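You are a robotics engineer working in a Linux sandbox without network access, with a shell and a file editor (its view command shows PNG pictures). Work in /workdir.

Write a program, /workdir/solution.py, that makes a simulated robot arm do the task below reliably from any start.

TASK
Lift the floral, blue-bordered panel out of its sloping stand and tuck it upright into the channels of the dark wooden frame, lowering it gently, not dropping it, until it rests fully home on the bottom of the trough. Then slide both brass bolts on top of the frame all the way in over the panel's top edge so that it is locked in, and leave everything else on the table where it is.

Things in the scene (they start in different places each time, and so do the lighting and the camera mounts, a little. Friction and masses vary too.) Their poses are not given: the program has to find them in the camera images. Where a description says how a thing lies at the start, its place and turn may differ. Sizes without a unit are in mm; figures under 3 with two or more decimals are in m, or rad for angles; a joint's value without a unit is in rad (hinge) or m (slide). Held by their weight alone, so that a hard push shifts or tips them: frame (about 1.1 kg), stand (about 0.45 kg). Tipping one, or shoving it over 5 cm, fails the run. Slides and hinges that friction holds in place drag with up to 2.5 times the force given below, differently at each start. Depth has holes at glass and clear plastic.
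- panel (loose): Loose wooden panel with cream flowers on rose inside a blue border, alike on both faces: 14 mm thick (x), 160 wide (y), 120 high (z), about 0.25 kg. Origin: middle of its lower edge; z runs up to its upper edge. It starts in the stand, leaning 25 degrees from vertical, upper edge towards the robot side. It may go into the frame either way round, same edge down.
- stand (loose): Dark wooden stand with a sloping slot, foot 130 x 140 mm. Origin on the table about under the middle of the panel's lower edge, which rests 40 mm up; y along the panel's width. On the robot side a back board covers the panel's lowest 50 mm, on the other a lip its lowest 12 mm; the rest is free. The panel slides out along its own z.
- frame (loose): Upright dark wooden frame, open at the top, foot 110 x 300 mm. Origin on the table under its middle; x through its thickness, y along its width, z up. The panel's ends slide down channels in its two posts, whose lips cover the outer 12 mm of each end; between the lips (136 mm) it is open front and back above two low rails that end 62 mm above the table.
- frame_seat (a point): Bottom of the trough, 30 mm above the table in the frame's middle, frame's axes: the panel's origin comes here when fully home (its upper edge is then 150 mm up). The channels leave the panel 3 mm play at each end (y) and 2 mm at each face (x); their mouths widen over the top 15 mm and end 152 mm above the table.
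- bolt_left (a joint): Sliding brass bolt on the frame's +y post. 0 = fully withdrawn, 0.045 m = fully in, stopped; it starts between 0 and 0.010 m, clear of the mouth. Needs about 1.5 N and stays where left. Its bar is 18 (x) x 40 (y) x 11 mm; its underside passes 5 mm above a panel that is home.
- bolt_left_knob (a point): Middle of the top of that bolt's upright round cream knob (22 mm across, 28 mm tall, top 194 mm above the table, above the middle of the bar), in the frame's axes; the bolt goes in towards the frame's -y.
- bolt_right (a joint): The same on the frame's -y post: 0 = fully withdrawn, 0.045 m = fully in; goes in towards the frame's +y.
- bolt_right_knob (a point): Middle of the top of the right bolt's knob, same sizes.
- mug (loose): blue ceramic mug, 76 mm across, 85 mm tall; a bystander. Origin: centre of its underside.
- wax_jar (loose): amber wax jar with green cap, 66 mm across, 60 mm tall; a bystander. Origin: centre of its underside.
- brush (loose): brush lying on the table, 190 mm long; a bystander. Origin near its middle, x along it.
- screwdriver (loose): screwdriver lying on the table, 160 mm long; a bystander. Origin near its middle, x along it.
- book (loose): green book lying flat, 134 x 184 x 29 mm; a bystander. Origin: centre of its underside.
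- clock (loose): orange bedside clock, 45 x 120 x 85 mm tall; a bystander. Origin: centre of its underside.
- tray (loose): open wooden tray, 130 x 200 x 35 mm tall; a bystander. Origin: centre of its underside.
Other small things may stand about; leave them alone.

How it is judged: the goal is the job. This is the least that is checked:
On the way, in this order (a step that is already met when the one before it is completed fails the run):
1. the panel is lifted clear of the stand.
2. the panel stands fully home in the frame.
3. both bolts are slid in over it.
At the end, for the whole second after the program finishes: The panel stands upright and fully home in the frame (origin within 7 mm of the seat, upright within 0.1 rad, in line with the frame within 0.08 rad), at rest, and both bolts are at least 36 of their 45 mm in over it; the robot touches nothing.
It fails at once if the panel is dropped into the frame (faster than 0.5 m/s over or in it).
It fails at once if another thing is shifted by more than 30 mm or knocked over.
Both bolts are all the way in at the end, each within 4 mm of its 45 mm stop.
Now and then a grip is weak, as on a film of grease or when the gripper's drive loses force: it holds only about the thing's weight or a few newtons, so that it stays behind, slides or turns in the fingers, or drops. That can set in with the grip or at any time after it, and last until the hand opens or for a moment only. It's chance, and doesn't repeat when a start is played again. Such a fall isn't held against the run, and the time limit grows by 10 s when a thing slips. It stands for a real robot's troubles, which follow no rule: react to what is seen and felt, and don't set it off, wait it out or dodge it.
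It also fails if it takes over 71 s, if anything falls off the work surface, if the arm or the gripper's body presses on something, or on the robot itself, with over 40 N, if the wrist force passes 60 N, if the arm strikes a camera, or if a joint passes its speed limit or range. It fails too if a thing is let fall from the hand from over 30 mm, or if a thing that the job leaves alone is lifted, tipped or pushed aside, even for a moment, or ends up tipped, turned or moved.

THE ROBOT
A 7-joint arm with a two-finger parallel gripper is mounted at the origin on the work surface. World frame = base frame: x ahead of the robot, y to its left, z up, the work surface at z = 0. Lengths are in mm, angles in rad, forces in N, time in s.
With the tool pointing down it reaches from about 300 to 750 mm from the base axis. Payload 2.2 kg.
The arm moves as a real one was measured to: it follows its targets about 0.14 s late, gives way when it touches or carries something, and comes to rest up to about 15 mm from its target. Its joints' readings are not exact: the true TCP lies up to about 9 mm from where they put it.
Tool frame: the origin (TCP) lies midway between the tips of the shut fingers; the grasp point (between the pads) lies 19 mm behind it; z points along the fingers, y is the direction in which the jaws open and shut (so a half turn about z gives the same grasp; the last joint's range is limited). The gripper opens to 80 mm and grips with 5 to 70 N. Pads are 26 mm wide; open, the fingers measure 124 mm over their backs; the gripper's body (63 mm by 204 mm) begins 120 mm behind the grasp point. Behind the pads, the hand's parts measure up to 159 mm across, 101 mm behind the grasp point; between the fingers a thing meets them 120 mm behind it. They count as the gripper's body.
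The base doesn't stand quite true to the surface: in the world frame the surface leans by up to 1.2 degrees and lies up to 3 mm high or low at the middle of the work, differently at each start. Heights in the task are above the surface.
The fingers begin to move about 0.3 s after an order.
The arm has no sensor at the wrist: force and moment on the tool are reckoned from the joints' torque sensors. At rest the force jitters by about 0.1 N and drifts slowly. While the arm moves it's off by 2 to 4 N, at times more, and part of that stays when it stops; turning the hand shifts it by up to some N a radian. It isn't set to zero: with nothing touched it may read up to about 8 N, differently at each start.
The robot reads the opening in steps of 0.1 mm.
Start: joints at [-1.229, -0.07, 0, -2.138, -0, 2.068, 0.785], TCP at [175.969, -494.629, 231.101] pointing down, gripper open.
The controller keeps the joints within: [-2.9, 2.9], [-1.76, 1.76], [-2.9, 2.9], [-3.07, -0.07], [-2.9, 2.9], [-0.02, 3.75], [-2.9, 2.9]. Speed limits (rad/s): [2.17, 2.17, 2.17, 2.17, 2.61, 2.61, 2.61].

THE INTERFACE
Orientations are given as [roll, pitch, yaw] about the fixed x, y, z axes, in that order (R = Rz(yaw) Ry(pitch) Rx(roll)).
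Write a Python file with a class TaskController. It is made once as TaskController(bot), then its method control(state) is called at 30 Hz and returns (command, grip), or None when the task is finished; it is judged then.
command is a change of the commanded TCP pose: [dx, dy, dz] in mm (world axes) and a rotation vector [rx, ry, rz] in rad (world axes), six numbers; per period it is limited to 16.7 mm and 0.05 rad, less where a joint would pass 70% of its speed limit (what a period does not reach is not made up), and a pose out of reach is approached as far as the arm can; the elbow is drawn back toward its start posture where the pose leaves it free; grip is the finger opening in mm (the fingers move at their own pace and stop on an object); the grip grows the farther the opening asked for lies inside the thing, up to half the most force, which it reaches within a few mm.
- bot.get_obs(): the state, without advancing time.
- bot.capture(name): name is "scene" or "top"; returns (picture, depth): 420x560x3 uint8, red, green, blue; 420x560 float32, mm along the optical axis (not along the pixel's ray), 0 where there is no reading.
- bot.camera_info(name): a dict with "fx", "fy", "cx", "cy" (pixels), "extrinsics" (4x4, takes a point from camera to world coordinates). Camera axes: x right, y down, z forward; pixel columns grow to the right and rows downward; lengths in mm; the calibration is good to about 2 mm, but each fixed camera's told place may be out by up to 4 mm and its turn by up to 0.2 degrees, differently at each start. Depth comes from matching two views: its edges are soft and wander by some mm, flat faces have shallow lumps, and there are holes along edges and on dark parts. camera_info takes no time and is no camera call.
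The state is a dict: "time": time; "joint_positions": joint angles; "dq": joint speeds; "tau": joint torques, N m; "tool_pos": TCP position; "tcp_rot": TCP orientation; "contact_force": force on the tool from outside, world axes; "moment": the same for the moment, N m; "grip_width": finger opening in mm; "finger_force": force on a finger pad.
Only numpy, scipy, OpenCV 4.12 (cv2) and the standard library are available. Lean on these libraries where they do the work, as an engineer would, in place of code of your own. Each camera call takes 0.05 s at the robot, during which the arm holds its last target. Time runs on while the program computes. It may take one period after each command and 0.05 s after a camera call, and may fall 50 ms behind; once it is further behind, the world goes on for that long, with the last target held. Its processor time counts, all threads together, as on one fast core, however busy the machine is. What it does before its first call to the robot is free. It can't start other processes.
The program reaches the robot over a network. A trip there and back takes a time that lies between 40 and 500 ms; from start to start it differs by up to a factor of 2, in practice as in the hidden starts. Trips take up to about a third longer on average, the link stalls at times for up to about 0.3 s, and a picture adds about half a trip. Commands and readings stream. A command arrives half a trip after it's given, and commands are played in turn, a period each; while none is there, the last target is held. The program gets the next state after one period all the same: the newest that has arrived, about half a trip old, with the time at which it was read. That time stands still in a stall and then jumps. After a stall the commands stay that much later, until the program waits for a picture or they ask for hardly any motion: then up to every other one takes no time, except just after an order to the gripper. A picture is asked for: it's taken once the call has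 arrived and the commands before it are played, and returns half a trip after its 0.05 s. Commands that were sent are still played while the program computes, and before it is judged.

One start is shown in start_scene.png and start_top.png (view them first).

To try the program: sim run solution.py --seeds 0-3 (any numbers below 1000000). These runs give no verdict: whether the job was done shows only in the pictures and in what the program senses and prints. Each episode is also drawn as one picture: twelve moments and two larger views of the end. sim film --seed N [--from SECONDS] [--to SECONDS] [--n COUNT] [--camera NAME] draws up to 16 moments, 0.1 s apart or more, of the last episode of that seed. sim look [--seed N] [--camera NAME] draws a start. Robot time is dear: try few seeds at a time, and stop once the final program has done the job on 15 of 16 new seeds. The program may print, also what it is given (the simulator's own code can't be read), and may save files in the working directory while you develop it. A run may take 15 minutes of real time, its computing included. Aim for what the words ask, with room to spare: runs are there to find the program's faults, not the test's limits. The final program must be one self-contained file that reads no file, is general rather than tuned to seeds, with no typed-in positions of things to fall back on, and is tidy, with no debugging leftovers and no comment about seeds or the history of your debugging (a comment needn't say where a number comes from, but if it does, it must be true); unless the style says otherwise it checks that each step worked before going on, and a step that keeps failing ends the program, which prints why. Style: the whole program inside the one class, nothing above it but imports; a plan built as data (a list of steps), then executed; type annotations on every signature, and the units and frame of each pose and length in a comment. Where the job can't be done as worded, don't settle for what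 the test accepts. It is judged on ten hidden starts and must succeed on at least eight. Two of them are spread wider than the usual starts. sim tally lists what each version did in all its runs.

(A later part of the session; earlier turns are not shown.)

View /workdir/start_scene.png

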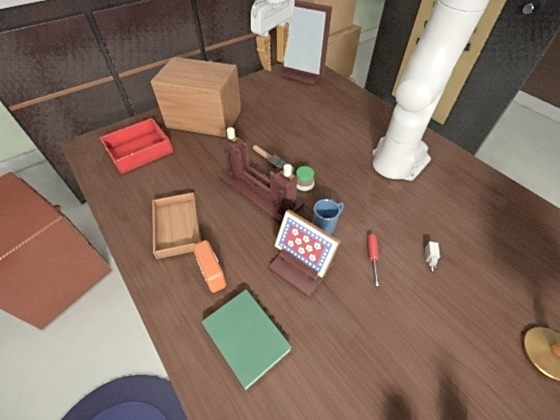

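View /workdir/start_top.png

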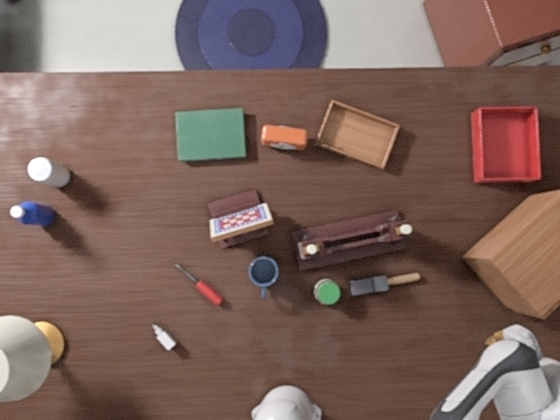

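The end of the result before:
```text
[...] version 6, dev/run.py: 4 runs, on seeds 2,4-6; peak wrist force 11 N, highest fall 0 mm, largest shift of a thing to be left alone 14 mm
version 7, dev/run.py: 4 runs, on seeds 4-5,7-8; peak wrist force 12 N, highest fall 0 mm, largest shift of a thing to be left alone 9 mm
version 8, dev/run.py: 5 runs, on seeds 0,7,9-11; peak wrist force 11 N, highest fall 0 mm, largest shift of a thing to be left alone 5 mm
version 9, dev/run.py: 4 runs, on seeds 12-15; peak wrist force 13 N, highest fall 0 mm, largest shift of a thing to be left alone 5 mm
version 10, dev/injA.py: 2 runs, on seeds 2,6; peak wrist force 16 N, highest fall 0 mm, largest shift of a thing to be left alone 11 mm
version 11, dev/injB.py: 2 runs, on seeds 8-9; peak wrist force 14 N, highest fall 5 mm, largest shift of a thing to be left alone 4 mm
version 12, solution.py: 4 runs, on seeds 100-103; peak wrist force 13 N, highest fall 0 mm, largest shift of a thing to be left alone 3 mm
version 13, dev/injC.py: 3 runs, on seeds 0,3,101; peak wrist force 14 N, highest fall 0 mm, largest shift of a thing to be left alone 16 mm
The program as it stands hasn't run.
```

```bash
cd /workdir; sed -n 78,290p dev/steps.txt
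```

```bash
cd /workdir; cat dev/show.py; ls data | tail -50; ls -t data | head -5; sim --help
```

```text
        self.holding = True
        self.in_hand = np.linalg.inv(self._hand()) @ self.panel

    def _draw_out(self) -> Generator:
        """Slide the panel up past the stand's lip and see that it comes along; if not, set it back."""
        gripped = self._aim()  # world pose of the TCP, mm; the shifts from it are in the tool frame
        if not (yield from self._move(gripped @ self._pose((0, 0, -28)), speed=70, trimmed=True,
                                      until=lambda: self.state["finger_force"] < self.FIRM_GRIP)):
            yield from self._settle(10, 1.0)
        yield from self._wait(0.2)
        views = [self._look("scene"), self._look("top")]
        seen, match = self._see_slip(views, (3, 3, 10, 0, 0, 0), slides=range(0, 36, 7), turns=[0])
        slide = (np.linalg.inv(seen) @ self._hand() @ self.in_hand)[2, 3]  # mm down the panel's z
        force = self.state["finger_force"]
        if slide > 8 or match < self.FAINT_MATCH or force < self.FIRM_GRIP:
            self.slipped |= slide > 8
            # Two millimetres towards the back board, so that the lower edge misses the lip.
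            yield from self._move(gripped @ self._pose((0, -2, -np.clip(slide, 0, 25))), speed=50, trimmed=True)
            yield from self._settle(5, 1.0)
            raise self.StepFailed(f"it slid {slide:.0f} mm in a grip of {force:.0f} N")

    def _carry(self) -> Generator:
        """Lift the panel clear, turning it upright, and take it over the frame."""
        panel = self._aim() @ self.in_hand  # world poses, mm
        upright = self._on_table(self.table, self._aim()[:3, 3], panel[:3, 1])
        yield from self._move(self._holding_pose(upright, self.CARRY_HEIGHT), speed=200)
        yield from self._move(self._holding_pose(self._facing_camera(), self.CARRY_HEIGHT), speed=300)

    def _line_up(self) -> Generator:
        """Measure the held panel against the frame and bring it square over the mouths."""
        yield from self._move(self._holding_pose(self._facing_camera(), self.INSPECT_HEIGHT), speed=80, trimmed=True)
        yield from self._wait(0.4)
        self._see_held_panel()
        for _ in range(3):
            yield from self._move(self._holding_pose(self.frame, self.ENTRY_HEIGHT), speed=60, trimmed=True)
            yield from self._settle(2.0, 1.5)
            if self._face_width(self._hand() @ self.in_hand) > 0.8 * self.GOOD_VIEW:
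                yield from self._wait(0.2)
                self._see_held_panel()
            corners = self._lower_corners()
            if np.all(np.abs(corners[:, 0]) < 4) and abs(corners[:, 1].mean()) < 4 and np.ptp(corners[:, 2]) < 5:
                return
        raise self.StepFailed("it does not come to rest over the channels")

    def _lower(self) -> Generator:
        """Lower the panel until the hand feels it stop; lift it again if that is short of the seat."""
        lifts = []  # N, upward force on the hand in each period

        def stopped() -> bool:
            """Whether something has taken the panel's weight and a little more."""
            lifts.append(self.state["contact_force"][2])
            return np.median(lifts[-7:]) - np.mean(lifts[:25]) > 5.5

        # Below the mouths the channels steer the panel, and trimming would only fight them.
        for height, speed, trimmed in ((self.MOUTH_BOTTOM - 8, 27, True), (self.SEAT_HEIGHT + 8, 70, False),
                                       (self.SEAT_HEIGHT - 20, 30, False)):
            if (yield from self._move(self._holding_pose(self.frame, height), speed, trimmed, until=stopped)):
                break
        yield from self._wait(0.2)
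        short = self._lower_corners()[:, 2].mean() - self.SEAT_HEIGHT  # mm above the seat
        if short > 7:
            yield from self._move(self._holding_pose(self.frame, self.INSPECT_HEIGHT), speed=110)
            yield from self._wait(0.3)
            self._see_frame_again()
            raise self.StepFailed(f"it stopped {short:.0f} mm above the seat")
        if short > -5 and self.state["finger_force"] > self.FIRM_GRIP:
            self.arm_shift = self.arm_shift - short * self.table[:3, 2]  # the seat's height is known exactly

    def _let_go(self) -> Generator:
        """Ease off, open the fingers, rise clear and see that the panel stands home."""
        self.holding = False
        yield from self._move(self._raised(self._aim(), self._height(self._hand()) - 6), speed=60)
        yield from self._set_opening(40)
        yield from self._move(self._pushing_pose(0, self.OVER_KNOBS), speed=200)
        yield from self._wait(0.2)
        if not self._is_home([self._without_finger(self._look(name)) for name in ("scene", "top")]):
            raise self.StepFailed("the panel is not seen home in the frame")

    def _shoot_bolt(self, side: int) -> Generator:
        """Feel for one bolt's knob with the side of the fingers and push it to its stop (side +1: left).

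        The frame can slide as easily as the bolt, so the fingertips bear down on the bolt's bar
        meanwhile. Places are |y| in the frame's axes, in mm.
        """
        places, forces = [], []  # of the TCP and on the pads, at each fresh reading during the push

        def place(pose: np.ndarray) -> float:
            """Place of a world pose."""
            return side * self._apply(np.linalg.inv(self.frame), pose[:3, 3])[1]

        def at_stop() -> bool:
            """Whether the force has stepped up or the hand halted about where the stop is, or it is well past."""
            if self.fresh > 0:
                places.append(place(self._hand()))
                forces.append(self.state["finger_force"])
            felt = len(places) > 12 and (min(forces[-2:]) > max(forces[-12:-4]) + 0.15 or np.ptp(places[-8:]) < 0.7)
            return place(self._hand()) < end + (4.5 if felt else -4.0)

        if self.travels[side] < self.travels[-side] - 15:
            return  # on a second round, only the other bolt is out
        contact = self.knobs[side] + self.KNOB_RADIUS + self.PAD_HALF_WIDTH
        start = contact + (26 if self.failures["check the lock"] else 15)
        self.opening = self.FORK
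        yield from self._rise(self.OVER_KNOBS)
        yield from self._move(self._pushing_pose(side * start, self.OVER_KNOBS), speed=300)
        yield from self._settle(10, 1.5)
        yield from self._move(self._pushing_pose(side * start, self.PUSH_HEIGHT), speed=70, trimmed=True)
        yield from self._settle(3, 1.0)
        if self.state["finger_force"] > self.TOUCH:
            raise self.StepFailed("the fingers came down on something")
        if not (yield from self._move(self._pushing_pose(side * (contact - 26), self.PUSH_HEIGHT), speed=22,
                                      trimmed=True, until=lambda: self.state["finger_force"] > self.TOUCH)):
            raise self.StepFailed("the knob was not felt")
        end = place(self._hand()) - self.travels[side]
        yield from self._move(self._raised(self._aim(), self.BAR_TOP - 22), speed=28,
                              until=lambda: self.state["finger_force"] > self.BEARING)
        # Press harder (mm, frame's axes), aiming a little inwards since the loaded arm strays outwards.
        yield from self._move(self._pose(self.frame[:3, :3] @ (-4, 0, -8)) @ self._aim(), speed=50)
        for goal, speed in ((end + 2, 35), (end - 28, 14)):
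            ahead = max(place(self._aim()) - goal, 0) * -side * self.frame[:3, 1]
            yield from self._move(self._pose(ahead) @ self._aim(), speed, until=at_stop)
        yield from self._move(self._pushing_pose(side * (end + 8), self.PUSH_HEIGHT + 5), speed=140)

    def _check_lock(self) -> Generator:
        """Stand back and see that the knobs are as close as their stops allow, with the panel under them."""
        yield from self._stand_back()
        top, closed = self._look("top", 2), self.KNOB_OUT - self.BOLT_TRAVEL
        between, half_gap = self._see_knobs(top, self.table, 2 * closed + self.BOLT_TRAVEL, self.BOLT_TRAVEL + 15)
        centre = self._apply(np.linalg.inv(self.frame), between[:3, 3])[1]  # mm along the frame's y
        short = 2 * (half_gap - closed)  # mm, both bolts together
        if short > 3.2:
            self.frame = between @ self._pose((0, -centre, 0))
            self.knobs = {side: half_gap + side * centre for side in (1, -1)}
            self.travels = {side: np.clip(self.knobs[side] - closed, 0, short) for side in (1, -1)}
            raise self.StepFailed(f"the bolts are together {short:.1f} mm short of their stops")
        self.frame, self.knobs, self.travels = between, {1: closed, -1: closed}, {1: 0, -1: 0}
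        if not self._is_home([top, self._look("scene")]):
            raise self.StepFailed("the panel is not seen under the bolts")
        print(f"The knobs are {2 * half_gap:.1f} mm apart; at their stops they are {2 * closed:.0f} mm apart.")

    # ------------------------------------------------------------------ poses for the hand

    def _grasp_pose(self, depth: float) -> np.ndarray:
        """World TCP pose astride the panel, the tips `depth` mm below its upper edge."""
        return self.panel @ self._pose((0, 0, self.PANEL_HALF[2] - depth)) @ self.TOOL_DOWN

    def _holding_pose(self, spot: np.ndarray, height: float) -> np.ndarray:
        """World TCP pose that holds the panel upright, its lower edge `height` mm over a world pose."""
        return spot @ self._pose((0, 0, height + self.PANEL_HALF[2])) @ np.linalg.inv(self.in_hand)

    def _pushing_pose(self, y: float, height: float) -> np.ndarray:
        """World TCP pose pointing down at (0, y, height), mm in the frame's axes."""
        return self.frame @ self._pose((0, y, height)) @ self.TOOL_DOWN

    def _height(self, pose: np.ndarray) -> float:
        """Height (mm) of a world pose above the table."""
        return self._apply(np.linalg.inv(self.table), pose[:3, 3])[2]

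    def _raised(self, pose: np.ndarray, height: float) -> np.ndarray:
        """A world pose moved straight up or down to `height` mm above the table."""
        return self._pose(self.table[:3, 2] * (height - self._height(pose))) @ pose

    def _face_width(self, panel: np.ndarray) -> float:
        """Pixels that the scene camera has across the outer face of a panel at a world pose (mm)."""
        info = self.bot.camera_info("scene")
        eye = self._apply(np.linalg.inv(panel), info["extrinsics"][:3, 3])
        return info["fx"] * 2 * np.mean(self.PANEL_HALF[1:]) * eye[0] / (eye @ eye)

    def _facing_camera(self) -> np.ndarray:
        """The frame's world pose, turned just enough for the scene camera to see a held panel's face."""
        spots = [self.frame @ self._pose(rotvec=(0, 0, turn)) for turn in np.radians(np.arange(0, 60, 3))]
        centre = self._pose((0, 0, self.INSPECT_HEIGHT + self.PANEL_HALF[2]))
        return max(spots, key=lambda spot: min(self._face_width(spot @ centre), self.GOOD_VIEW))

    def _lower_corners(self) -> np.ndarray:
        """The two ends of the held panel's lower edge, mm in the frame's axes."""
        _, half_y, half_z = self.PANEL_HALF
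        return self._apply(np.linalg.inv(self.frame) @ self._hand() @ self.in_hand,
                           [(0, half_y, -half_z), (0, -half_y, -half_z)])

    # ------------------------------------------------------------------ motion

    def _reading(self) -> np.ndarray:
        """TCP pose (mm, base frame) as the arm's joints report it."""
        return self._pose(self.state["tool_pos"], Rotation.from_euler("xyz", self.state["tcp_rot"]).as_rotvec())

    def _hand(self) -> np.ndarray:
        """World pose (mm) of the TCP."""
        return self._pose(self.arm_shift) @ self._reading()

    def _aim(self) -> np.ndarray:
        """World pose (mm) at which the TCP is wanted."""
        return self._pose(self.arm_shift) @ self.wanted[-1]

    def _difference(self, goal: np.ndarray, start: np.ndarray) -> np.ndarray:
        """Shift (mm) and turn (rad) from one pose to another, world axes."""
        return np.r_[goal[:3, 3] - start[:3, 3], self._rotvec(goal @ np.linalg.inv(start))]

    def _displaced(self, pose: np.ndarray, change: np.ndarray) -> np.ndarray:
        """A pose shifted (mm) and turned (rad) about its own origin, world axes."""
        result = self._pose(rotvec=change[3:]) @ pose
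        result[:3, 3] = pose[:3, 3] + change[:3]
        return result

    def _tick(self, aim: np.ndarray, trimmed: bool = False) -> Generator:
        """Command one period towards a world pose (mm), if asked trimming out the error across the path."""
        if self.holding and self.state["grip_width"] < self.PANEL_HALF[0]:
            self.slipped = True
            raise self.PanelLost("it has slipped out of the fingers")
        self.wanted.append(self._pose(-self.arm_shift) @ aim)
        recent = self._difference(self.wanted[-1], self.wanted[0])
        travel = np.linalg.norm(recent[:3])
        if trimmed and travel < 45 and np.linalg.norm(recent[3:]) < 0.04:
```

```text
# usage: show.py key [max] : overlays of fits + plots
import os; os.environ["OPENBLAS_NUM_THREADS"]="1"
import pickle,sys; from run import *; from plot import plot
c=object.__new__(Base); c.panel_model=c._panel_model()
def view(d,i,bg=True):
    cur,name,t,col,dep,K,T=d["shots"][i][:7]; r,cc=np.indices(dep.shape)
    b=d["shots"][0 if name=="top" else 1][3].astype(np.float32) if bg else np.zeros((420,560,0),np.float32)
    return c.View(col.astype(np.float32),dep.astype(float),b,np.dstack([cc,r,np.ones_like(r)])@np.linalg.inv(K).T,K,T)
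def tile(v,T,model,label,k=4,h=55):
    u,w=c._project(v,T[:3,3]).round().astype(int)
    a=cv2.resize(np.pad(v.colour.astype(np.uint8),((200,200),(200,200),(0,0)))[w+200-h:w+200+h,u+200-h:u+200+h,::-1],None,fx=k,fy=k,interpolation=cv2.INTER_CUBIC)
    for n,f in model:
        for p in c._project(v,c._apply(T,f)): cv2.circle(a,tuple((((p-[u-h,w-h])+.5)*k).astype(int)),1,(0,255,0),-1)
    cv2.putText(a,label,(3,15),0,.5,(0,255,255)); return a
def grid(ts,fn,n=4):
    ts=ts+[ts[0]*0]*(-len(ts)%n); cv2.imwrite(fn,np.vstack([np.hstack(ts[i:i+n]) for i in range(0,len(ts),n)]))
def plots(d,t0=0,t1=999,fn="pics/z2.png"):
    L=[l for l in d["log"] if t0<=l[0]["time"]<=t1]; t=np.array([l[0]["time"] for l in L]); Fi=np.linalg.inv(d["frame"]); R=Fi[:3,:3]
    g=lambda k:np.array([l[0][k] for l in L]); aim=np.array([(Fi@l[2])[:3,3] for l in L]); hand=np.array([(Fi@l[3])[:3,3] for l in L])
    zt=np.array([l[3][:3,2] for l in L]); Fm=np.cross(g("moment"),zt)/.23@R.T
    lag=aim[np.maximum(np.arange(len(t))-8,0)]
    plot(t,[("hand-aim(lag)",np.clip(hand-lag,-15,15)),("hand y,z",np.c_[hand[:,1].clip(-200,200),hand[:,2]]),("trim",np.array([l[4][:3] for l in L])@R.T),("F",g("contact_force")@R.T),("F from M",Fm[:,:2]),("grip",np.c_[g("grip_width"),g("finger_force")])],fn,H=230)
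if __name__=="__main__":
    d=pickle.load(open("data/r_%s.pkl"%sys.argv[1],"rb")); ts=[]
    for cur,kind,n,nv,guess,T,q in d["fits"]:
        if kind=="bar" or cur=="find the panel": continue
        i=[j for j in range(n-nv,n) if d["shots"][j][1]=="scene"][0]
        ts.append(tile(view(d,i),T,c.panel_model[:6] if kind=="panel" else c._finger_model(d["shots"][i][9],[0,1,0]),"%.1f %s %.2f"%(d["shots"][i][2],cur,q)))
    grid(ts[:12],"pics/z.png"); plots(d,*map(float,sys.argv[2:]))
ex.pkl
ex1.pkl
r_488_-76.pkl
r_489_-76.pkl
r_491_213.pkl
r_492_212.pkl
r_516_284.pkl
r_518_216.pkl
r_521_216.pkl
r_522_-306.pkl
r_527_-290.pkl
r_527_-291.pkl
r_527_-292.pkl
r_529_-88.pkl
r_530_-89.pkl
r_548_274.pkl
r_550_181.pkl
r_567_-47.pkl
r_568_-47.pkl
r_571_304.pkl
r_589_234.pkl
r_613_-222.pkl
r_615_-223.pkl
r_617_146.pkl
r_618_145.pkl
r_618_153.pkl
r_631_169.pkl
r_636_-48.pkl
r_636_235.pkl
s0.pkl
s1.pkl
s10.pkl
s11.pkl
s2.pkl
s3.pkl
s4.pkl
s5.pkl
s6.pkl
s7.pkl
s8.pkl
s9.pkl
r_571_304.pkl
r_529_-88.pkl
r_618_145.pkl
r_613_-222.pkl
r_631_169.pkl
usage: sim [-h] {run,look,film,tally} ...

positional arguments:
  {run,look,film,tally}

options:
  -h, --help            show this help message and exit
```

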